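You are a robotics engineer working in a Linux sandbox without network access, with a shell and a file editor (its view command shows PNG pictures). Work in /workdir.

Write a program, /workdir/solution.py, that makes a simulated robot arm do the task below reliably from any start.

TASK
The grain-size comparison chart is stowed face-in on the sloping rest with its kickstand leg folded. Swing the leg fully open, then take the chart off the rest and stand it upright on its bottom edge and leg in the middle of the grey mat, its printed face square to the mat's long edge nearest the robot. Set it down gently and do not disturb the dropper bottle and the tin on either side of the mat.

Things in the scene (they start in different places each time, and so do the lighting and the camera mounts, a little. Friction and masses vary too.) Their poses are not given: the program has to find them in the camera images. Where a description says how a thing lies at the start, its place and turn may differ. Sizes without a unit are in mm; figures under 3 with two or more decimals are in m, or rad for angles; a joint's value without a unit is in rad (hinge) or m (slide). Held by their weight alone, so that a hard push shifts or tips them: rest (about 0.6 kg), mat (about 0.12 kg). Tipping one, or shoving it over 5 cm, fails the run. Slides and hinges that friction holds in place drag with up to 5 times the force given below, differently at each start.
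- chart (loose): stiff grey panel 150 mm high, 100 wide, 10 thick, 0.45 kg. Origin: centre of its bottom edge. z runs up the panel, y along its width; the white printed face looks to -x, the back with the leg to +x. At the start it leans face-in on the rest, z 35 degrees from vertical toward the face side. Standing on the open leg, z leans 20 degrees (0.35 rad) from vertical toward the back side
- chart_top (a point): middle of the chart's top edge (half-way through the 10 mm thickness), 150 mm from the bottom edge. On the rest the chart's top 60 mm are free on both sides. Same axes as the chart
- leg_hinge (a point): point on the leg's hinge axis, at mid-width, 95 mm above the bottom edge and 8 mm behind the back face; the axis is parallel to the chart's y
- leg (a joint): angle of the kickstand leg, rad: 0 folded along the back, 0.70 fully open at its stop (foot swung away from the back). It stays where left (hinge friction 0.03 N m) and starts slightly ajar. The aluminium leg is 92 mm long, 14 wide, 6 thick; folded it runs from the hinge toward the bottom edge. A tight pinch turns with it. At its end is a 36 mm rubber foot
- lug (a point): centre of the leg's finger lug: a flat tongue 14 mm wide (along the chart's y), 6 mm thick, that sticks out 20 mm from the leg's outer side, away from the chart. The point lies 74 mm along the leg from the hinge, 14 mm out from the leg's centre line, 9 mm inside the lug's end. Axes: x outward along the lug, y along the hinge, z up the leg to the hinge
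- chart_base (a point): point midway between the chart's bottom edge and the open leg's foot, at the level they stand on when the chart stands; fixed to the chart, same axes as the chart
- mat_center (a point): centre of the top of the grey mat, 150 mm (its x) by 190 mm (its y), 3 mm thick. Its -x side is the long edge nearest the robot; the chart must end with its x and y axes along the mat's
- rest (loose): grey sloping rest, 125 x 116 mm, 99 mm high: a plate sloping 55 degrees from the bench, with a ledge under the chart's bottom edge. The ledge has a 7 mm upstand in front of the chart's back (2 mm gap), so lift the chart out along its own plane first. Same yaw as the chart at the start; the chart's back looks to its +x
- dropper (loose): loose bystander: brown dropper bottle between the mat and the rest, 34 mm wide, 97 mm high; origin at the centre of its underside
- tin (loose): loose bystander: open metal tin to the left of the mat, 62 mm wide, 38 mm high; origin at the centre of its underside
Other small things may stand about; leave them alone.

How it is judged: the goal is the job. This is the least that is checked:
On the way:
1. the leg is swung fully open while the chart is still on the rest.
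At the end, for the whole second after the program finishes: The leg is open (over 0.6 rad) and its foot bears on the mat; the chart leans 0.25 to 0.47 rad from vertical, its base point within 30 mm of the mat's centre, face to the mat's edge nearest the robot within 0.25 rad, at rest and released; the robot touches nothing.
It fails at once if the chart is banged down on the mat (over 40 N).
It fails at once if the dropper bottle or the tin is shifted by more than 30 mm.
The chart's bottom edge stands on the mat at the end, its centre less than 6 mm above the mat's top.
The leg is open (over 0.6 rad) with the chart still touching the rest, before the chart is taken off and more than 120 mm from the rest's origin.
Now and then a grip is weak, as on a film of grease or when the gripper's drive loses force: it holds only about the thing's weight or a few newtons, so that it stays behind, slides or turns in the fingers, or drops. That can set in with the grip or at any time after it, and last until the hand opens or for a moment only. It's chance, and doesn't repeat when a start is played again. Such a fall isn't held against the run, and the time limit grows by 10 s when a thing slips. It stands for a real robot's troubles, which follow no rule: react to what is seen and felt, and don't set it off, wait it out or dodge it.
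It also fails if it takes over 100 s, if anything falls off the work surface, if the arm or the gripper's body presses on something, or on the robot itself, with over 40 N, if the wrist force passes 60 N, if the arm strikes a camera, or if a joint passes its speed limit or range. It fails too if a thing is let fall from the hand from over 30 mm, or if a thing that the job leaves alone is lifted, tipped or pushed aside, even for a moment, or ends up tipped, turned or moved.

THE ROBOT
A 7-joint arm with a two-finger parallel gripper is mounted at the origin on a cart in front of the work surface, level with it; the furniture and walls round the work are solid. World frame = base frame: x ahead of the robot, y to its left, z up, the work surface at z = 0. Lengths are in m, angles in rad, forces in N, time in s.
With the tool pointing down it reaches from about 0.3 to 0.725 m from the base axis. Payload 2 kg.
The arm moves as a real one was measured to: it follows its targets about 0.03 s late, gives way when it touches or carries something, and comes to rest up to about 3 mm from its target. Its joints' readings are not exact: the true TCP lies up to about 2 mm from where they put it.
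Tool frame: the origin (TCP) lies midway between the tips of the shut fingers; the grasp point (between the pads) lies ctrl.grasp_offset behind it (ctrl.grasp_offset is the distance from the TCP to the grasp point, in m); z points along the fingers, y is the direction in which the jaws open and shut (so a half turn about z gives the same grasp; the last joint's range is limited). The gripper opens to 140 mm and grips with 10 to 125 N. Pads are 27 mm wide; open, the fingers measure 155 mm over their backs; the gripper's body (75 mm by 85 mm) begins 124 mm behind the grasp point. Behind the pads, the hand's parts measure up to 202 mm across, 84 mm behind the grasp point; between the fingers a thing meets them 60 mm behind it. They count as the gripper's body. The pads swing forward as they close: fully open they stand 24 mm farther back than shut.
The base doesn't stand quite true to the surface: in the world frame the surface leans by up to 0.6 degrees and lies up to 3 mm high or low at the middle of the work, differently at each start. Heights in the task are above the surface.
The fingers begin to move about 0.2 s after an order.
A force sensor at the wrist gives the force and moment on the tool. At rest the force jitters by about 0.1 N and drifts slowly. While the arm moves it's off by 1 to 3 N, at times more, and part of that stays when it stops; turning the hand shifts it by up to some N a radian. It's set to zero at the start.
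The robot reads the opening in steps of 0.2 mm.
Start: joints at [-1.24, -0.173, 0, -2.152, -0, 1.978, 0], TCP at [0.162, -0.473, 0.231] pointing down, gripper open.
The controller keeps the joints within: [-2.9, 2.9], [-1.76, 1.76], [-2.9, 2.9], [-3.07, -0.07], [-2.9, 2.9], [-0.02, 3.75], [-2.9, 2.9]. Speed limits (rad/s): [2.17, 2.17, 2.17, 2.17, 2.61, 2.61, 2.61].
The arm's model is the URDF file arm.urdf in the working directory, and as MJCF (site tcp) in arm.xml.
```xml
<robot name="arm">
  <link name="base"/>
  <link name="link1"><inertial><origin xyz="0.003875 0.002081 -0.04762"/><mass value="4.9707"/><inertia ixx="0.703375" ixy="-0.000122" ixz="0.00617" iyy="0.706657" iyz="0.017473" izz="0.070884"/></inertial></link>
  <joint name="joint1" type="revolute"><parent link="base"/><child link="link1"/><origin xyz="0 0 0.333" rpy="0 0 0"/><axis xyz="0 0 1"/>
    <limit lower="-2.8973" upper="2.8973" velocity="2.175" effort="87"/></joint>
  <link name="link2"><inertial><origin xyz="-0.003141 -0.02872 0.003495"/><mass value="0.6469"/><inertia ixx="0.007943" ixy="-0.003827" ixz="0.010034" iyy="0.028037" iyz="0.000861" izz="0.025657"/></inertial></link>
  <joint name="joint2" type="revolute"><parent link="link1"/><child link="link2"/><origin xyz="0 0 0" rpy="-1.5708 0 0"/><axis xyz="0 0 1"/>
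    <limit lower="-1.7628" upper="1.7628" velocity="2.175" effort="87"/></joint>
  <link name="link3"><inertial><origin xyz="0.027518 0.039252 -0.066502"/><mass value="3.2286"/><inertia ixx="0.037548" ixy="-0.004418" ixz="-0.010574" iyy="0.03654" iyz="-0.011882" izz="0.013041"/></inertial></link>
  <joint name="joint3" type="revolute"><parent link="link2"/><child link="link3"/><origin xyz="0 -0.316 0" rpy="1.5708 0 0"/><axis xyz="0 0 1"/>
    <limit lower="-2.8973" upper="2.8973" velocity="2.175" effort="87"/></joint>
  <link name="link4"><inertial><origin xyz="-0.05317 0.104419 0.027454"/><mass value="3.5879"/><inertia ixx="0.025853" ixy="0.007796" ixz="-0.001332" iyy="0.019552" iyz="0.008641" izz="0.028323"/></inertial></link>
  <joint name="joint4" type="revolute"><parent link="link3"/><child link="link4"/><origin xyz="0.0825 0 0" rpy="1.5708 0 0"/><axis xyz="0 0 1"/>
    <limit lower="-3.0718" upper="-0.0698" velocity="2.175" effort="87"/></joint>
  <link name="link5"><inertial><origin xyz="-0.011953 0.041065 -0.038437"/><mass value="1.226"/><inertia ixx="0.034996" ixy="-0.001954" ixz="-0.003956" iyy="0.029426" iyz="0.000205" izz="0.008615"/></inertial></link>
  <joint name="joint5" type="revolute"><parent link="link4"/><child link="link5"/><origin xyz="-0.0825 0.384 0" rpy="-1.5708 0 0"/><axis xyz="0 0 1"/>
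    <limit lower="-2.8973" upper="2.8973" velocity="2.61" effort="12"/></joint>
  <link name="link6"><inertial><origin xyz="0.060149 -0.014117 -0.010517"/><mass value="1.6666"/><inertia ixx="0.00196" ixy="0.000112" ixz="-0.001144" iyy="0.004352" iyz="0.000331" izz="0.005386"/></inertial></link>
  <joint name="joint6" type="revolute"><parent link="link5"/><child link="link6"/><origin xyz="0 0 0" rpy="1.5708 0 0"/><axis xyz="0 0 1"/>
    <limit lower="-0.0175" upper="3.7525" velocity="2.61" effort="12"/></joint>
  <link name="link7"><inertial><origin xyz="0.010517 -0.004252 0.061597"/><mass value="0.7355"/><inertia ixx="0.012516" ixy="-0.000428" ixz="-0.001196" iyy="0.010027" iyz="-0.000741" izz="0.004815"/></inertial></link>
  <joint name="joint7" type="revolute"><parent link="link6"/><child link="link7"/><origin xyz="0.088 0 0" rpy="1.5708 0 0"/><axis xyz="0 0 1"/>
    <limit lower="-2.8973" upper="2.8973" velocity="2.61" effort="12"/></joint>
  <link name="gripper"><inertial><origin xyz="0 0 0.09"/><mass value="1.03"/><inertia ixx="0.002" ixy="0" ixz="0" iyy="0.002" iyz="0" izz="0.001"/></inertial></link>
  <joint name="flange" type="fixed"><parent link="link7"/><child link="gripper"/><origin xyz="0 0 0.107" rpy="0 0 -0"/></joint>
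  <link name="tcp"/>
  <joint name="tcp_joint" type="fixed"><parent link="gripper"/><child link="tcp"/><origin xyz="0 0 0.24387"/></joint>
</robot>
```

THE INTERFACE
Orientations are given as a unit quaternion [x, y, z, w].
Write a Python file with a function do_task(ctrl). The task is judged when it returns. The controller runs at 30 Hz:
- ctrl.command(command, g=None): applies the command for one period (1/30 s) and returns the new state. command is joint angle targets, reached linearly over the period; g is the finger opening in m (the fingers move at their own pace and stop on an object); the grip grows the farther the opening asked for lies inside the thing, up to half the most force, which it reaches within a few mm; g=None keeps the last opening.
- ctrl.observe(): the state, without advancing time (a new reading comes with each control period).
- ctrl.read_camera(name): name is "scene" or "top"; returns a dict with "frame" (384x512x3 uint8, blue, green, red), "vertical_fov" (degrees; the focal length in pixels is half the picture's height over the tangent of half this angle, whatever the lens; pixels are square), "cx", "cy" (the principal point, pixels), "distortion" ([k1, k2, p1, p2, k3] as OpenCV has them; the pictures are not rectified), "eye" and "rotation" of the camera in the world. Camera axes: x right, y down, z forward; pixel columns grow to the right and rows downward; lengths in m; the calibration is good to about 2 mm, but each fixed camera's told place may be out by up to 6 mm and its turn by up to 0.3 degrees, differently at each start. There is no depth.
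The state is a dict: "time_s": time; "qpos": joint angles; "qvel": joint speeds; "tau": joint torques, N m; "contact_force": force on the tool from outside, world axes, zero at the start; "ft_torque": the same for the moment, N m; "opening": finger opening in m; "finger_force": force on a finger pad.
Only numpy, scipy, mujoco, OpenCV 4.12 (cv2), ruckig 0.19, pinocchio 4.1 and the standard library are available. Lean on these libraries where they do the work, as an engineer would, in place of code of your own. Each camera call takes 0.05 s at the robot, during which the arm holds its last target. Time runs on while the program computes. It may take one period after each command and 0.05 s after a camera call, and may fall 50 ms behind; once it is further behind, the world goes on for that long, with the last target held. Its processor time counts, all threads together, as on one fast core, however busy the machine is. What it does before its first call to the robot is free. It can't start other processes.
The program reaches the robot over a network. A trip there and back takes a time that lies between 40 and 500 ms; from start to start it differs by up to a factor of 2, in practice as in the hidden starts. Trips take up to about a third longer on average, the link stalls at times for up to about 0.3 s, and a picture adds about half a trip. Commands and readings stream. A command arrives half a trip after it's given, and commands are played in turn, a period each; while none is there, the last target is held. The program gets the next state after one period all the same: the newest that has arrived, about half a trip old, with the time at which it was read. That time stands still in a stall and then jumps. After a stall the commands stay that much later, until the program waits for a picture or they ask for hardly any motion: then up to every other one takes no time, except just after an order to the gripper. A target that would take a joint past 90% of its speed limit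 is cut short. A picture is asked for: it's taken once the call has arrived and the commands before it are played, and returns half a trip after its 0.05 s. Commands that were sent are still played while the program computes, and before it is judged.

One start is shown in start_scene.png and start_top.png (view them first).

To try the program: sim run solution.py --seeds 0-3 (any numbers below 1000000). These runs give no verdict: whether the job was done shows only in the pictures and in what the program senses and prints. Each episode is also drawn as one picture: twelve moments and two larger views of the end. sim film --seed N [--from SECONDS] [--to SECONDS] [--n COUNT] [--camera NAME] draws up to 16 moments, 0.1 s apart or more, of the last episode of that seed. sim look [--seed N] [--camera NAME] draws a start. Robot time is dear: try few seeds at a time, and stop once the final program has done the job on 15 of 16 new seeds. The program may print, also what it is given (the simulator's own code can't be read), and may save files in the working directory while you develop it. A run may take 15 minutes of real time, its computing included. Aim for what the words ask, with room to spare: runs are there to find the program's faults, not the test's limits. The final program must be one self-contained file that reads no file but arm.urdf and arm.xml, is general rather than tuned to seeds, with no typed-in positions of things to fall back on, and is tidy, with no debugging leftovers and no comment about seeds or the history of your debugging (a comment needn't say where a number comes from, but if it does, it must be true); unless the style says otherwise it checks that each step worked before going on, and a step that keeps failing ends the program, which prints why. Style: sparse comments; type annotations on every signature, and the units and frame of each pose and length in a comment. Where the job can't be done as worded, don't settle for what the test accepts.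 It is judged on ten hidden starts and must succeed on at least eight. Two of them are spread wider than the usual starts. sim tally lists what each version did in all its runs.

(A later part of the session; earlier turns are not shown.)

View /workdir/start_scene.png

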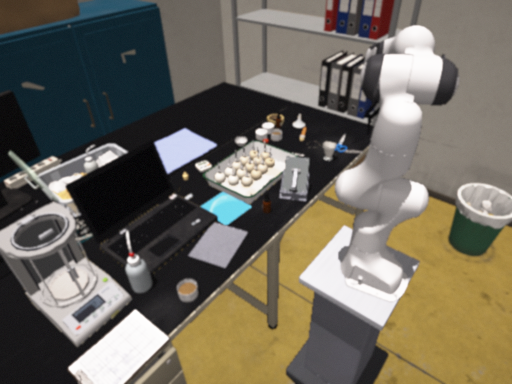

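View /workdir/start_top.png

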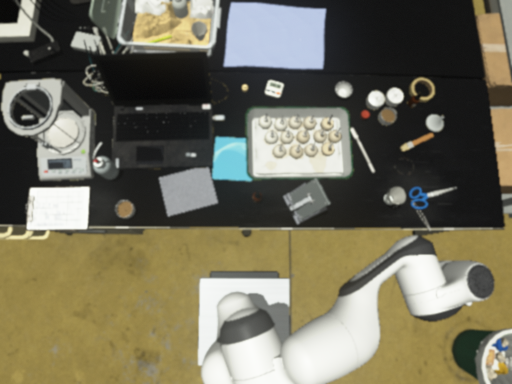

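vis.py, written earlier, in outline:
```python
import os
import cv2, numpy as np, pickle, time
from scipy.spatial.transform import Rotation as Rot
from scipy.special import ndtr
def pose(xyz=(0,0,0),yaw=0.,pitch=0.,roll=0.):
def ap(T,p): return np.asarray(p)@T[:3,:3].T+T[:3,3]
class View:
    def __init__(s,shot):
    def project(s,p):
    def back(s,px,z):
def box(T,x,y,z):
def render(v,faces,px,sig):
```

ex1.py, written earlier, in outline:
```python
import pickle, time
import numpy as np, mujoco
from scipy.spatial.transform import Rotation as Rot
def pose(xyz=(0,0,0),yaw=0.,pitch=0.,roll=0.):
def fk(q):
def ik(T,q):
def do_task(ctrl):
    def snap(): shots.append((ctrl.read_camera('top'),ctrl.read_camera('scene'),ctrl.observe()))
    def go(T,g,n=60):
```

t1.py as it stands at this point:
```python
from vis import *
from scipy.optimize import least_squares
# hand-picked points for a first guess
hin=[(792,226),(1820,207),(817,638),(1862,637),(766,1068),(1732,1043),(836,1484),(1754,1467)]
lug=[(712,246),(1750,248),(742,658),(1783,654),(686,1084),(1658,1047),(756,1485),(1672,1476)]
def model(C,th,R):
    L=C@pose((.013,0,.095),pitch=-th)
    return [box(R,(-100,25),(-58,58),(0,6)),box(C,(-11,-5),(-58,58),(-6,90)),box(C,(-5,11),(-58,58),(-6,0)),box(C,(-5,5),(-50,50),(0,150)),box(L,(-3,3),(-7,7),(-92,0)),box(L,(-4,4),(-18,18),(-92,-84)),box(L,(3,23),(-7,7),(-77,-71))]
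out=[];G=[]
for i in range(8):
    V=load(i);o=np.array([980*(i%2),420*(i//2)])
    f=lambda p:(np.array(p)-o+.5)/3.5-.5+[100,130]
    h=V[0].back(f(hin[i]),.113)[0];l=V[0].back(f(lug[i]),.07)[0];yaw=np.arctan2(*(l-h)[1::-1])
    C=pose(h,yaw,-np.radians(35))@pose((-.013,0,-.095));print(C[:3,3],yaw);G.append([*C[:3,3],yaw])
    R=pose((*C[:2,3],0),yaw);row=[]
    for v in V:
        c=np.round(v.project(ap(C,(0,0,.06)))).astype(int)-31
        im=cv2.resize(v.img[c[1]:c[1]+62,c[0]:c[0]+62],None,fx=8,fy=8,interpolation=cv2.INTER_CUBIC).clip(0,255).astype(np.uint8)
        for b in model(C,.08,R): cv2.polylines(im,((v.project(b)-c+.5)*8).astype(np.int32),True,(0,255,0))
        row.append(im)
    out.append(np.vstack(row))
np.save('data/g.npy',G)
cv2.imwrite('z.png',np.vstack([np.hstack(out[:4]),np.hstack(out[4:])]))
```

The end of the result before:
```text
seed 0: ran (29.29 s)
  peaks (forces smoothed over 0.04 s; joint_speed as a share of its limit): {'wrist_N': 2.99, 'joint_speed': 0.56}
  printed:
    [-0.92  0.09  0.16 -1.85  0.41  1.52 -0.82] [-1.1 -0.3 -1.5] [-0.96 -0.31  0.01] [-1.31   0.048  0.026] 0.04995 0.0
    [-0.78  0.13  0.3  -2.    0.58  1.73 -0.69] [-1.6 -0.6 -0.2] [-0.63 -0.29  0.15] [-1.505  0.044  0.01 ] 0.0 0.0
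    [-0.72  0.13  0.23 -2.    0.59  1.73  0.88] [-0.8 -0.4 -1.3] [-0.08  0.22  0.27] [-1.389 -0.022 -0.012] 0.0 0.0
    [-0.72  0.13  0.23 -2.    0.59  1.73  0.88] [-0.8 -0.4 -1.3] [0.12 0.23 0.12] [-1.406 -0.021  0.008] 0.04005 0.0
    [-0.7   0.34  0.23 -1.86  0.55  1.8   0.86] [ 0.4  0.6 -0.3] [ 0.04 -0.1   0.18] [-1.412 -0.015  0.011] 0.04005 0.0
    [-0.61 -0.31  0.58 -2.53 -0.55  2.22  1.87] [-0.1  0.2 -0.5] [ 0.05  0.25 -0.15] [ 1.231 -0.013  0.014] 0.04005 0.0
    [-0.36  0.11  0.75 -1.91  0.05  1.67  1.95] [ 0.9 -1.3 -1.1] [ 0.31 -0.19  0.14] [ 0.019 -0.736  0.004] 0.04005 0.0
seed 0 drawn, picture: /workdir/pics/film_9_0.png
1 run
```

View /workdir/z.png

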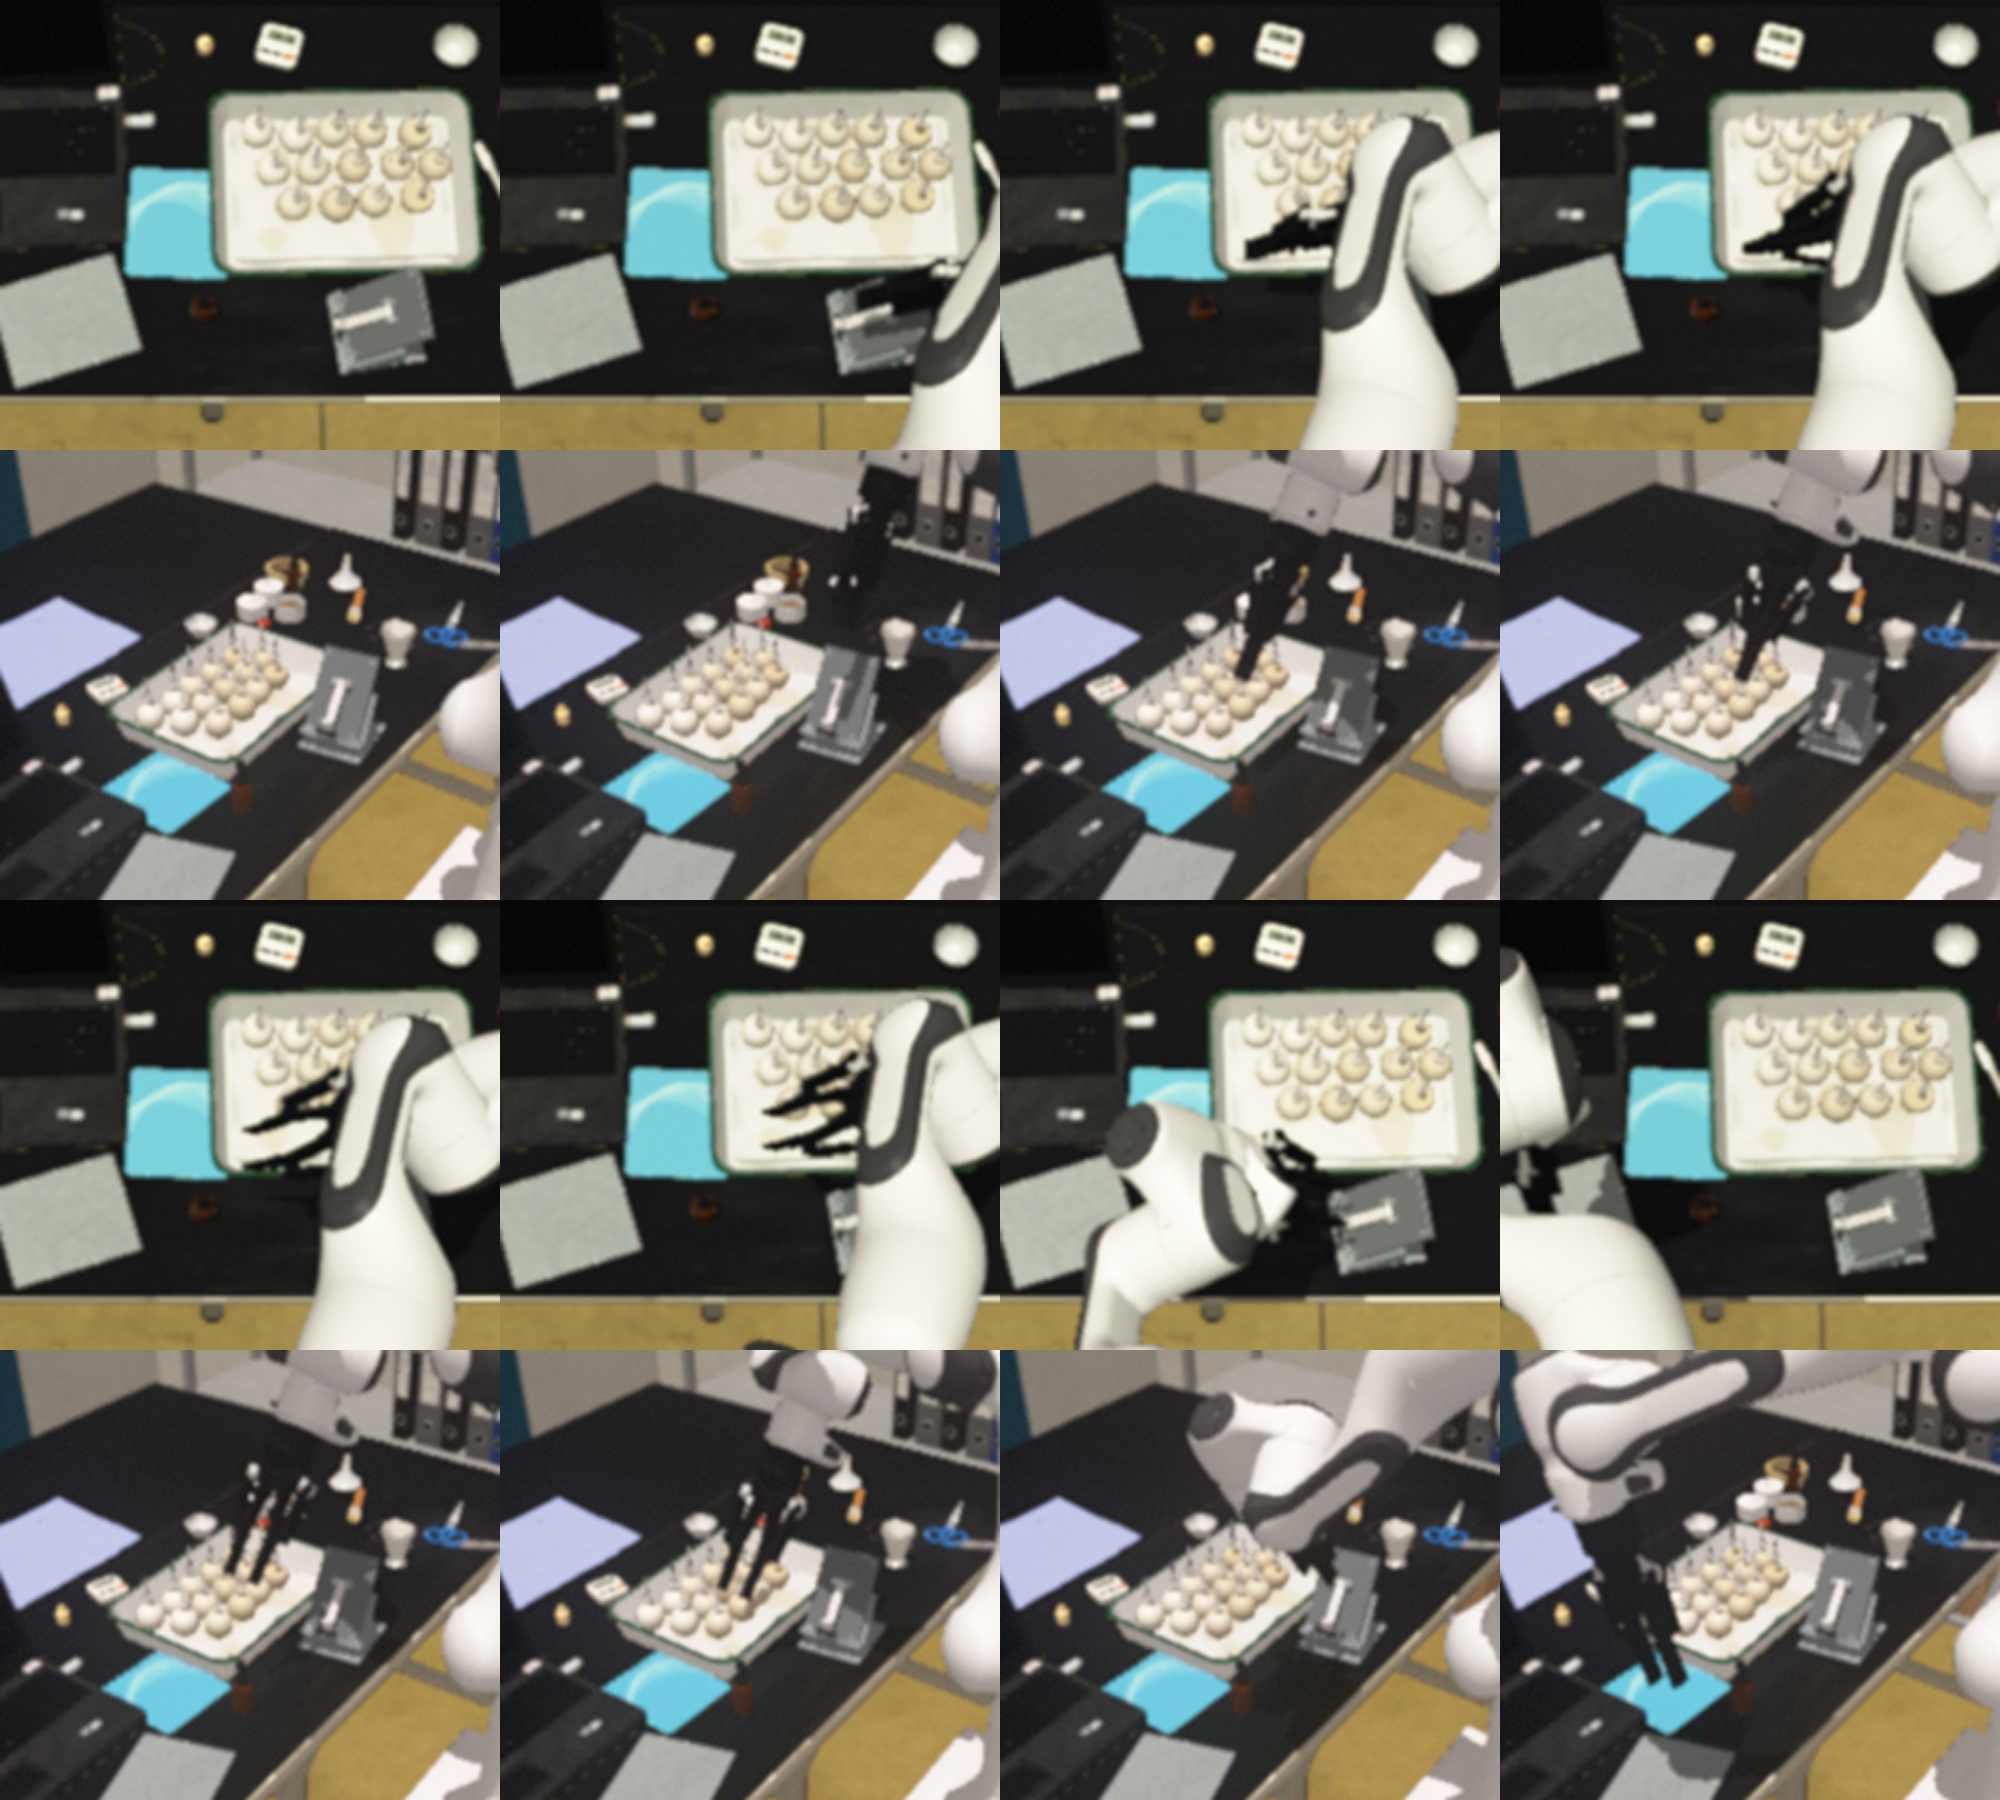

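```bash
cd /workdir; cat >> vis.py <<'E'
from scipy.optimize import least_squares
from scipy.ndimage import distance_transform_edt as edt
class Patch:
    def __init__(s,v,faces,gam=1.,ref=None,keep=None):
        s.v=v;s.gam=gam
        q=v.project(faces); lo=np.maximum(q.min((0,1)).astype(int)-8,0); hi=q.max((0,1)).astype(int)+9
        tr=lambda im:255*(im[lo[1]:hi[1],lo[0]:hi[0]]/255)**gam
        im=tr(v.img); m=np.zeros(im.shape[:2],np.uint8)
        for f in q: cv2.fillConvexPoly(m,np.round((f-lo)*16).astype(np.int32),1,shift=4)
        near=edt(m==0)<=2.3
        _,ix=edt(near,return_indices=True); bg=im[ix[0],ix[1]] if ref is None else tr(ref)
        y,x=np.nonzero(near); s.px=np.c_[x,y]+lo; s.I=im[near]; s.B=bg[near]; s.im=im; s.near=near; s.w=np.ones(len(x),np.float32)
    def res(s,faces,sig=1.0):
        A,left=render(s.v,faces,s.px,sig); A=A[A.sum(1)>.05]
        Y=s.I-left[:,None]*s.B; Aw=A*s.w
        mean=(Aw@s.I)/Aw.sum(1)[:,None]
        lam=.05
        col=np.linalg.solve(Aw@A.T+lam*np.eye(len(A)),Aw@Y+lam*mean).clip(0,255)
        return Y-A.T@col
    def show(s,r):
        a=s.im.copy();a[s.near]-=r; o=np.hstack([s.im,a]);o=255*(o.clip(0,255)/255)**(1/s.gam)
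        return cv2.resize(o,(960,480),interpolation=cv2.INTER_CUBIC).clip(0,255).astype(np.uint8)
E
cat > t2.py <<'E'
from vis import *
import sys
gam=float(sys.argv[1])
g0=dict(h=27.7,b0=-102,b1=25,bt=6,pt=6,p1=90,lt=6,lx=11,uy=22,hy=17,hr=4,fr=4,f0=-92,f1=-84,l1=3,sig=10)
def model(p,g):
    x,y,yaw,th=p[:4];C=pose((x/1e3,y/1e3,g['h']/1e3),yaw/100,-np.radians(35));R=pose((x/1e3,y/1e3,0),yaw/100)
    L=C@pose((.013,0,.095),pitch=-th/100)
    return np.concatenate([box(R,(g['b0'],g['b1']),(-58,58),(0,g['bt'])),box(C,(-5-g['pt'],-5),(-58,58),(-g['lt'],g['p1'])),box(C,(-5,g['lx']),(-58,58),(-g['lt'],0)),box(C,(-5,5),(-50,50),(0,150)),
     box(C,(7,g['lx']),(-58,-g['uy']),(0,7)),box(C,(7,g['lx']),(g['uy'],58),(0,7)),box(C,(5,13+g['hr']),(-g['hy'],g['hy']),(95-g['hr'],95+g['hr'])),
     box(L,(-g['fr'],g['fr']),(-18,18),(g['f0'],g['f1'])),box(L,(-3,3),(-7,7),(g['f1'],g['l1'])),box(L,(3,23),(-7,7),(-77,-71))])
G=np.load('data/g.npy');VV=[load(i) for i in range(8)]
sh=[(2.3,1.5),(-.5,-.5),(0,2.3),(-1.3,0),(-2,-1.5),(-2.7,-1),(-2,0),(0,1.5)]
P=[np.array([a[0]*1e3,a[1]*1e3,a[3]*100,8,*s]) for a,s in zip(G,sh)]
def res(i,p,g,raw=False):
    VV[i][1].shift=p[4:];f=model(p,g);r=[q.res(f,g['sig']/10) for q in PP[i]]
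    return r if raw else np.concatenate([(a*np.sqrt(q.w)[:,None]).ravel() for a,q in zip(r,PP[i])])
def gn(f,p,lam=10):
    r=f(p);J=np.array([(f(p+.1*e)-r)/.1 for e in np.eye(len(p))]);return p-np.linalg.solve(J@J.T+lam*np.eye(len(p)),J@r)
g=dict(g0)
for it in range(14):
    PP=[]
    for i in range(8):
        VV[i][1].shift=P[i][4:];PP.append([Patch(v,model(P[i],g),gam) for v in VV[i]])
        for k in range(2):
            for q,r in zip(PP[i],res(i,P[i],g,1)): q.w=(1/(1+(r**2).mean(1)/64)).astype(np.float32)
            P[i]=gn(lambda p:res(i,p,g),P[i])
    if it>1:
        g=dict(zip(g,gn(lambda a:np.concatenate([res(i,P[i],dict(zip(g,a))) for i in range(8)]),np.array(list(g.values()),float),3000)))
print(gam,{k:round(float(v),1) for k,v in g.items()});np.set_printoptions(suppress=True,precision=1);print(np.array(P))
print([np.round(np.mean(res(i,P[i],g)**2),1) for i in range(8)])
cv2.imwrite(f'z{gam}.png',np.vstack([np.hstack([q.show(r) for q,r in zip(PP[i],res(i,P[i],g,1))]) for i in (0,1,2,5)]))
E
(python3 t2.py 1.0 >a & python3 t2.py 2.2 >b & python3 t2.py 1.5 > c; wait); cat a b c; rm a b c
```

View /workdir/z1.0.png

```text
1.0 {'h': 26.3, 'b0': -105.3, 'b1': 20.8, 'bt': 8.3, 'pt': 8.6, 'p1': 89.3, 'lt': 7.5, 'lx': 16.7, 'uy': 22.9, 'hy': 17.4, 'hr': 3.5, 'fr': 2.2, 'f0': -96.5, 'f1': -81.7, 'l1': 1.6, 'sig': 8.7}
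[[ 432.9 -201.   171.7   17.5    2.8    0.8]
 [ 399.7 -270.9  204.    16.3   -1.1   -0.5]
 [ 417.6 -242.7  169.2    5.3    0.6    2.5]
 [ 418.3 -305.2  168.6   16.1   -1.3   -0.1]
 [ 424.3 -195.9  161.5   19.8   -1.3   -1.8]
 [ 451.2 -184.   140.2    7.2   -1.8   -0.9]
 [ 428.9 -270.6  152.5   12.1   -1.3   -1.2]
 [ 433.9 -216.9  158.9   17.2    1.5    1.1]]
[np.float64(19.7), np.float64(14.9), np.float64(17.5), np.float64(17.2), np.float64(21.9), np.float64(21.3), np.float64(17.7), np.float64(17.7)]
2.2 {'h': 27.1, 'b0': -102.5, 'b1': 21.0, 'bt': 6.1, 'pt': 9.7, 'p1': 89.0, 'lt': 12.0, 'lx': 15.0, 'uy': 23.6, 'hy': 16.6, 'hr': 4.7, 'fr': 3.6, 'f0': -95.6, 'f1': -79.8, 'l1': 3.6, 'sig': 7.7}
[[ 433.4 -204.9  172.4   21.6    2.2    1.9]
 [ 399.  -269.7  204.3   15.6   -1.1   -0.2]
 [ 416.8 -241.6  168.5    2.1    0.2    3. ]
 [ 418.7 -307.9  168.8   20.6   -1.5    0.6]
 [ 424.4 -196.8  162.4   20.2   -1.5   -1.1]
 [ 451.9 -185.7  139.7    4.9   -2.    -0.7]
 [ 429.1 -274.3  152.6   14.5   -1.7   -0.3]
 [ 434.2 -219.5  160.    17.7    1.1    1.9]]
[np.float64(18.3), np.float64(11.7), np.float64(15.7), np.float64(15.3), np.float64(18.2), np.float64(17.3), np.float64(16.1), np.float64(14.8)]
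1.5 {'h': 27.7, 'b0': -103.9, 'b1': 21.5, 'bt': 5.4, 'pt': 9.5, 'p1': 89.2, 'lt': 12.5, 'lx': 15.0, 'uy': 23.3, 'hy': 17.0, 'hr': 4.3, 'fr': 2.9, 'f0': -95.5, 'f1': -81.3, 'l1': 3.3, 'sig': 8.2}
[[ 432.8 -202.   171.9   19.4    2.5    1.4]
 [ 399.2 -270.1  204.1   16.6   -1.2   -0.2]
 [ 417.1 -242.2  168.6    3.5    0.3    3. ]
 [ 418.6 -307.4  168.6   17.7   -1.5    0.7]
 [ 424.5 -196.9  161.7   19.6   -1.5   -1.1]
 [ 451.5 -185.1  139.9    6.    -2.    -0.7]
 [ 429.  -273.4  152.6   14.3   -1.6   -0.4]
 [ 434.1 -218.9  159.4   17.8    1.2    1.8]]
[np.float64(20.1), np.float64(14.2), np.float64(17.4), np.float64(17.5), np.float64(21.4), np.float64(20.5), np.float64(18.5), np.float64(17.9)]
```

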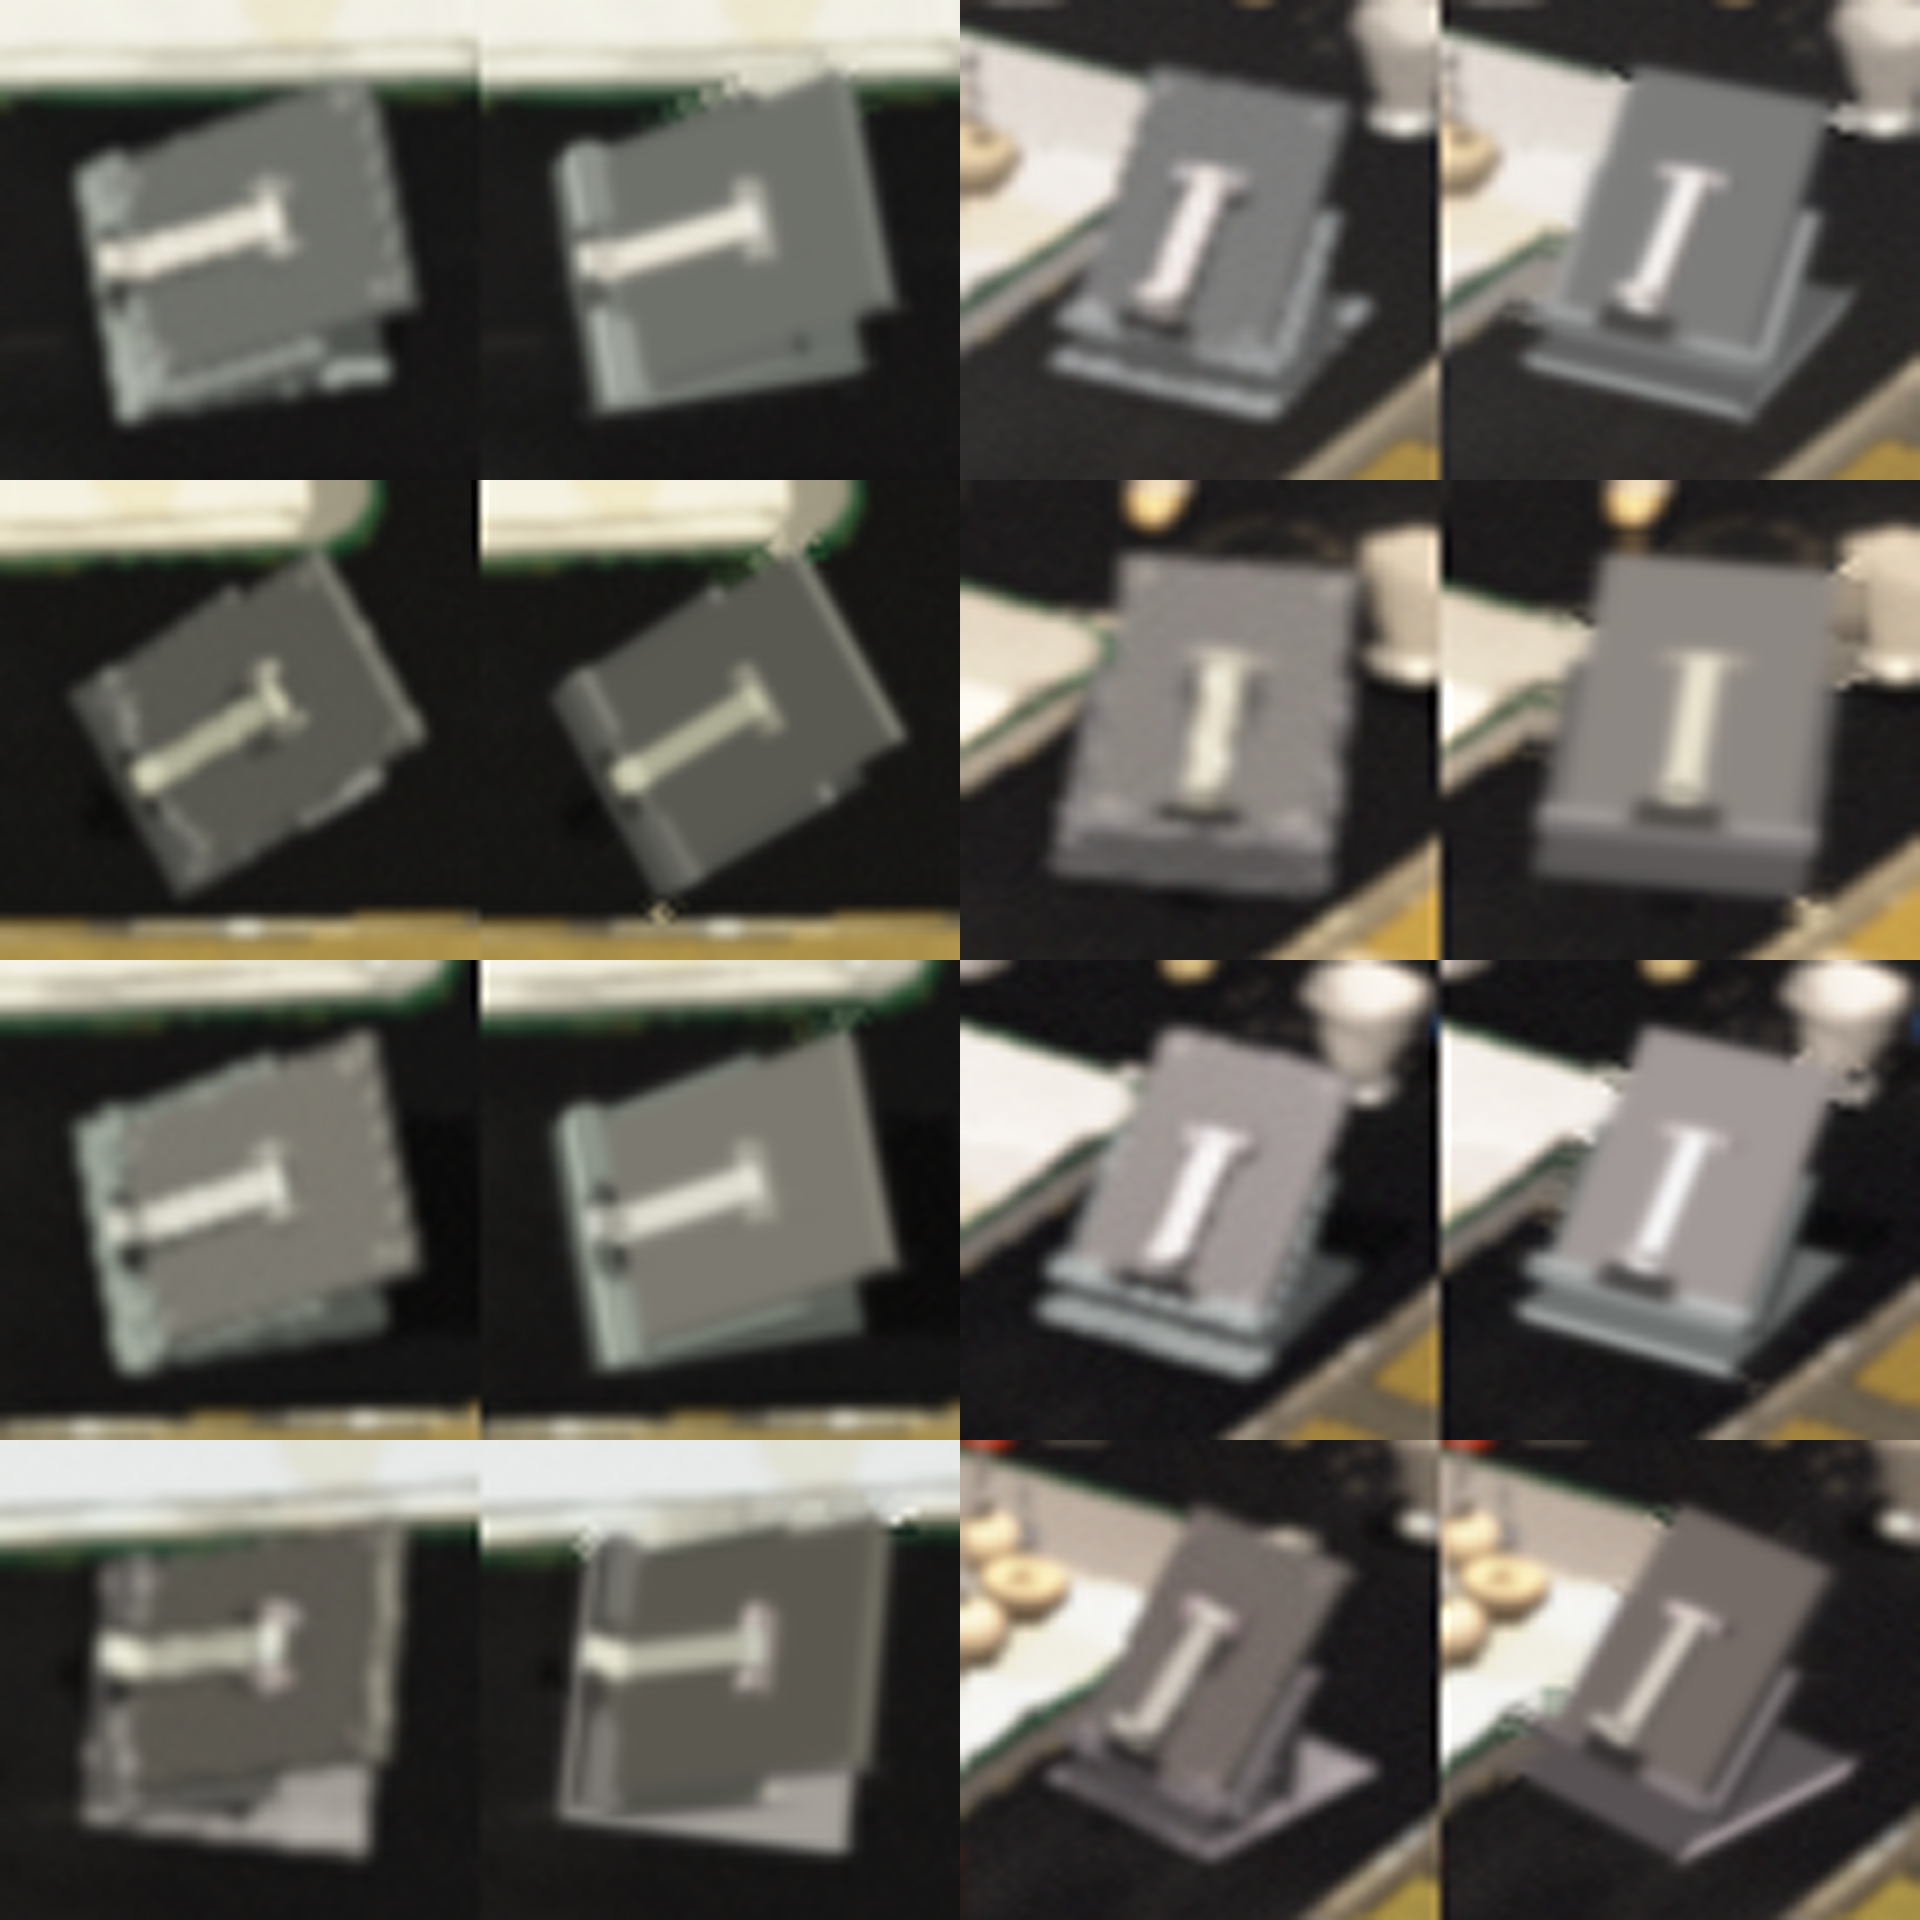

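```bash
cd /workdir; cat > t3.py <<'E'
from vis import *
np.set_printoptions(suppress=True,precision=2,linewidth=150)
log,S=pickle.load(open('data/ex1.pkl','rb'))
from ex1 import fk
for gam in (1,1.6,2.2):
    v=View(S[0][0]);c=v.back([(196,198)],0)[0]
    for k in (0,1):
        v=View(S[0][k]);p=np.array([c[0]*1e3,c[1]*1e3,28,75,95,9.])
        mod=lambda p:box(pose((p[0]/1e3,p[1]/1e3,0),p[2]/100),(-p[3],p[3]),(-p[4],p[4]),(2.9,3))
        for it in range(4):
            P=Patch(v,mod(p),gam);r=least_squares(lambda p:P.res(mod(p),p[5]/10).ravel().astype(float),p,diff_step=1e-3);p=r.x
        print(gam,k,p,np.std(r.fun))
    for j in (2,3):
      for k in (0,1):
        v=View(S[j][k]);T=fk(S[j][2]['qpos']);p=np.array([0,0,13.5,7.5])+100
        def mod(p):
            p=p-100;v.shift=p[:2];return box(T,(-p[2],p[2]),(-p[3],p[3]),(-70,0))
        for it in range(4):
            mod(p);P=Patch(v,box(T,(-13.5,13.5),(-7.5,7.5),(-22,0)),gam,View(S[0][k]).img);r=least_squares(lambda p:P.res(mod(p),.85).ravel().astype(float),p,diff_step=1e-3);p=r.x
        print('   finger',j,k,p-100,np.std(r.fun))
T=[]
for j in (2,3,4,5):
    row=[]
    for k in (0,1):
        v=View(S[j][k]);A=fk(S[j][2]['qpos']);c=np.round(v.project(ap(A,(0,0,-.05)))).astype(int)-31
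        im=cv2.resize(v.img[c[1]:c[1]+62,c[0]:c[0]+62],None,fx=8,fy=8,interpolation=cv2.INTER_CUBIC).clip(0,255).astype(np.uint8)
        o=S[j][2]['opening']*500
        for b in (box(A,(-13.5,13.5),(o,o+7.5),(-38,0)),box(A,(-13.5,13.5),(-o-7.5,-o),(-38,0))): cv2.polylines(im,((v.project(b)-c+.5)*8).astype(np.int32),True,(0,255,0))
        row.append(im)
    T.append(np.vstack(row))
cv2.imwrite('z.png',np.hstack(T))
for c,g,s in log[265:320:2]: print(round(s['time_s'],2),g,s['opening'],s['contact_force'],(fk(s['qpos'])-fk(c))[:3,3]*1e3)
for c,g,s in log[320:370:2]: print(round(s['time_s'],2),g,s['opening'],s['contact_force'],(fk(s['qpos'])-fk(c))[:3,3]*1e3)
E
python3 t3.py
```

View /workdir/z.png

View /workdir/pics/film_9_0.png

```text
1 0 [450.28 211.49  30.33  76.65  96.57   9.39] 7.5486802860831705
1 1 [438.82 209.32  30.21  76.11  95.62   8.91] 8.406509506042033
   finger 2 0 [143.26  25.95   9.97 340.77] 58.93013337006487
   finger 2 1 [ 2.14  0.6   2.37 23.04] 5.998239835312247
   finger 3 0 [ 2.24 -1.43 15.71  5.86] 14.8306942479472
   finger 3 1 [ 2.03  0.64 20.36  2.37] 5.222350976451264
1.6 0 [450.26 211.48  30.39  75.65  95.58   8.9 ] 4.849539038539379
1.6 1 [438.74 209.32  30.28  75.31  94.65   8.65] 7.587739640391829
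   finger 2 0 [ 0.55 -0.96 12.69  6.99] 7.5100276081332815
   finger 2 1 [ 2.14  0.75  2.58 23.71] 6.415978556990417
   finger 3 0 [ 2.13 -1.37 16.48  6.51] 14.178337926384966
   finger 3 1 [ 2.23  0.85 23.31 -1.02] 6.059718815161129
2.2 0 [450.24 211.46  30.39  74.86  94.81   8.27] 4.1032710233074186
2.2 1 [438.67 209.34  30.27  74.61  93.84   8.21] 6.8455999907986165
   finger 2 0 [ 0.45 -0.97 13.1   7.46] 7.81100776924543
   finger 2 1 [ 2.13  0.86  2.05 25.53] 6.440426741145813
   finger 3 0 [ 2.05 -1.33 17.02  6.98] 13.829338778069312
   finger 3 1 [ 2.08  0.9  20.69  3.18] 5.924037906803158
12.06 0.0 0.0 [0.34 0.08 0.37] [-0.84 -0.33 -1.35]
12.12 0.0 0.0 [ 0.23 -0.16  0.4 ] [-0.84 -0.36 -1.36]
12.22 0.0 0.0 [-0.08  0.22  0.27] [-0.82 -0.35 -1.33]
13.33 0.04 0.0 [0.06 0.1  0.16] [-0.84 -0.33 -1.37]
13.42 0.04 0.0 [0.1  0.03 0.29] [-0.83 -0.34 -1.34]
13.48 0.04 0.0 [0.07 0.17 0.26] [-0.83 -0.33 -1.35]
13.55 0.04 0.0 [ 0.15 -0.02  0.27] [-0.83 -0.37 -1.35]
13.61 0.04 0.0 [0.24 0.15 0.44] [-0.84 -0.36 -1.34]
13.64 0.04 0.0 [ 0.24 -0.14  0.08] [-0.81 -0.37 -1.34]
13.71 0.04 0.0 [ 0.19 -0.08  0.48] [-0.82 -0.37 -1.32]
13.8 0.04 0.0 [-0.07 -0.06  0.33] [-0.83 -0.4  -1.35]
13.87 0.04 0.00405 [ 0.08 -0.01  0.45] [-0.84 -0.34 -1.34]
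13.93 0.04 0.02025 [0.23 0.24 0.58] [-0.82 -0.36 -1.33]
14.0 0.04 0.0369 [0.25 0.08 0.34] [-0.81 -0.36 -1.33]
14.08 0.04 0.04005 [ 0.1  -0.01  0.39] [-0.83 -0.35 -1.34]
14.15 0.04 0.04005 [0.02 0.22 0.39] [-0.81 -0.38 -1.34]
14.21 0.04 0.04005 [ 0.14 -0.03  0.56] [-0.81 -0.35 -1.32]
14.28 0.04 0.04005 [ 0.16 -0.02  0.42] [-0.81 -0.35 -1.31]
14.35 0.04 0.04005 [ 0.07 -0.1   0.48] [-0.85 -0.34 -1.36]
14.42 0.04 0.04005 [0.13 0.35 0.53] [-0.82 -0.36 -1.34]
14.47 0.04 0.04005 [ 0.11 -0.06  0.38] [-0.83 -0.36 -1.35]
14.53 0.04 0.04005 [0.38 0.03 0.51] [-0.85 -0.38 -1.35]
14.59 0.04 0.04005 [0.12 0.23 0.12] [-0.83 -0.37 -1.34]
15.75 0.04 0.04005 [ 0.15 -0.12  0.13] [-0.96 -0.22 -1.23]
15.82 0.04 0.04005 [-0.   -0.11  0.51] [-1.64  0.29 -0.32]
15.88 0.04 0.04005 [ 0.25 -0.1   0.19] [-3.3   1.51  1.79]
15.94 0.04 0.04005 [0.07 0.17 0.31] [-6.07  3.53  5.23]
16.01 0.04 0.04005 [0.11 0.08 0.35] [-9.76  6.2  10.12]
16.07 0.04 0.04005 [-0.05  0.02  0.45] [-11.95   7.86  13.04]
16.14 0.04 0.04005 [0.25 0.07 0.34] [-16.7   11.38  19.67]
16.21 0.04 0.04005 [-0.08 -0.1   0.18] [-21.68  15.05  26.97]
16.27 0.04 0.04005 [-0.32 -0.1   0.88] [-25.99  18.27  34.  ]
16.34 0.04 0.04005 [-0.1  -0.31  1.33] [-28.31  20.45  39.38]
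16.4 0.04 0.04005 [-1.74 -0.48  1.94] [-28.88  21.78  42.38]
16.4 0.04 0.04005 [-1.74 -0.48  1.94] [-31.72  23.95  47.34]
16.5 0.04 0.04005 [-0.04  0.36  1.23] [-26.81  20.63  41.01]
16.57 0.04 0.04005 [-0.48  0.19  0.66] [-22.68  17.54  34.89]
16.68 0.04 0.04005 [-0.36  0.79  1.11] [-14.7   11.44  22.61]
16.73 0.04 0.04005 [0.42 1.03 0.52] [-10.66   8.45  16.26]
16.8 0.04 0.04005 [0.96 0.16 0.23] [-6.71  5.51  9.8 ]
16.87 0.04 0.04005 [ 1.03 -0.6  -0.05] [-3.64  3.38  4.57]
16.93 0.04 0.04005 [ 1.26 -0.98 -0.6 ] [-1.58  1.82  0.98]
16.98 0.04 0.04005 [ 0.8  -0.26 -0.02] [-0.68  1.12 -0.45]
17.02 0.04 0.04005 [ 0.38 -0.32 -0.  ] [-0.34  0.83 -0.83]
17.08 0.04 0.04005 [ 0.24 -0.32  1.08] [-0.03  0.65 -0.69]
17.2 0.04 0.04005 [ 0.16 -0.24  0.57] [ 0.46  0.6  -0.33]
17.27 0.04 0.04005 [0.11 0.13 0.37] [ 0.42  0.6  -0.36]
17.34 0.04 0.04005 [ 0.14 -0.04  0.55] [ 0.43  0.61 -0.34]
17.38 0.04 0.04005 [ 0.24 -0.16  0.42] [ 0.44  0.6  -0.37]
17.4 0.04 0.04005 [-0.24 -0.14  0.61] [ 0.42  0.57 -0.37]
17.47 0.04 0.04005 [ 0.09 -0.31  0.48] [ 0.43  0.57 -0.37]
17.6 0.04 0.04005 [-0.02 -0.33  0.16] [ 0.42  0.57 -0.33]
17.66 0.04 0.04005 [-0.07  0.    0.35] [ 0.43  0.61 -0.34]
```

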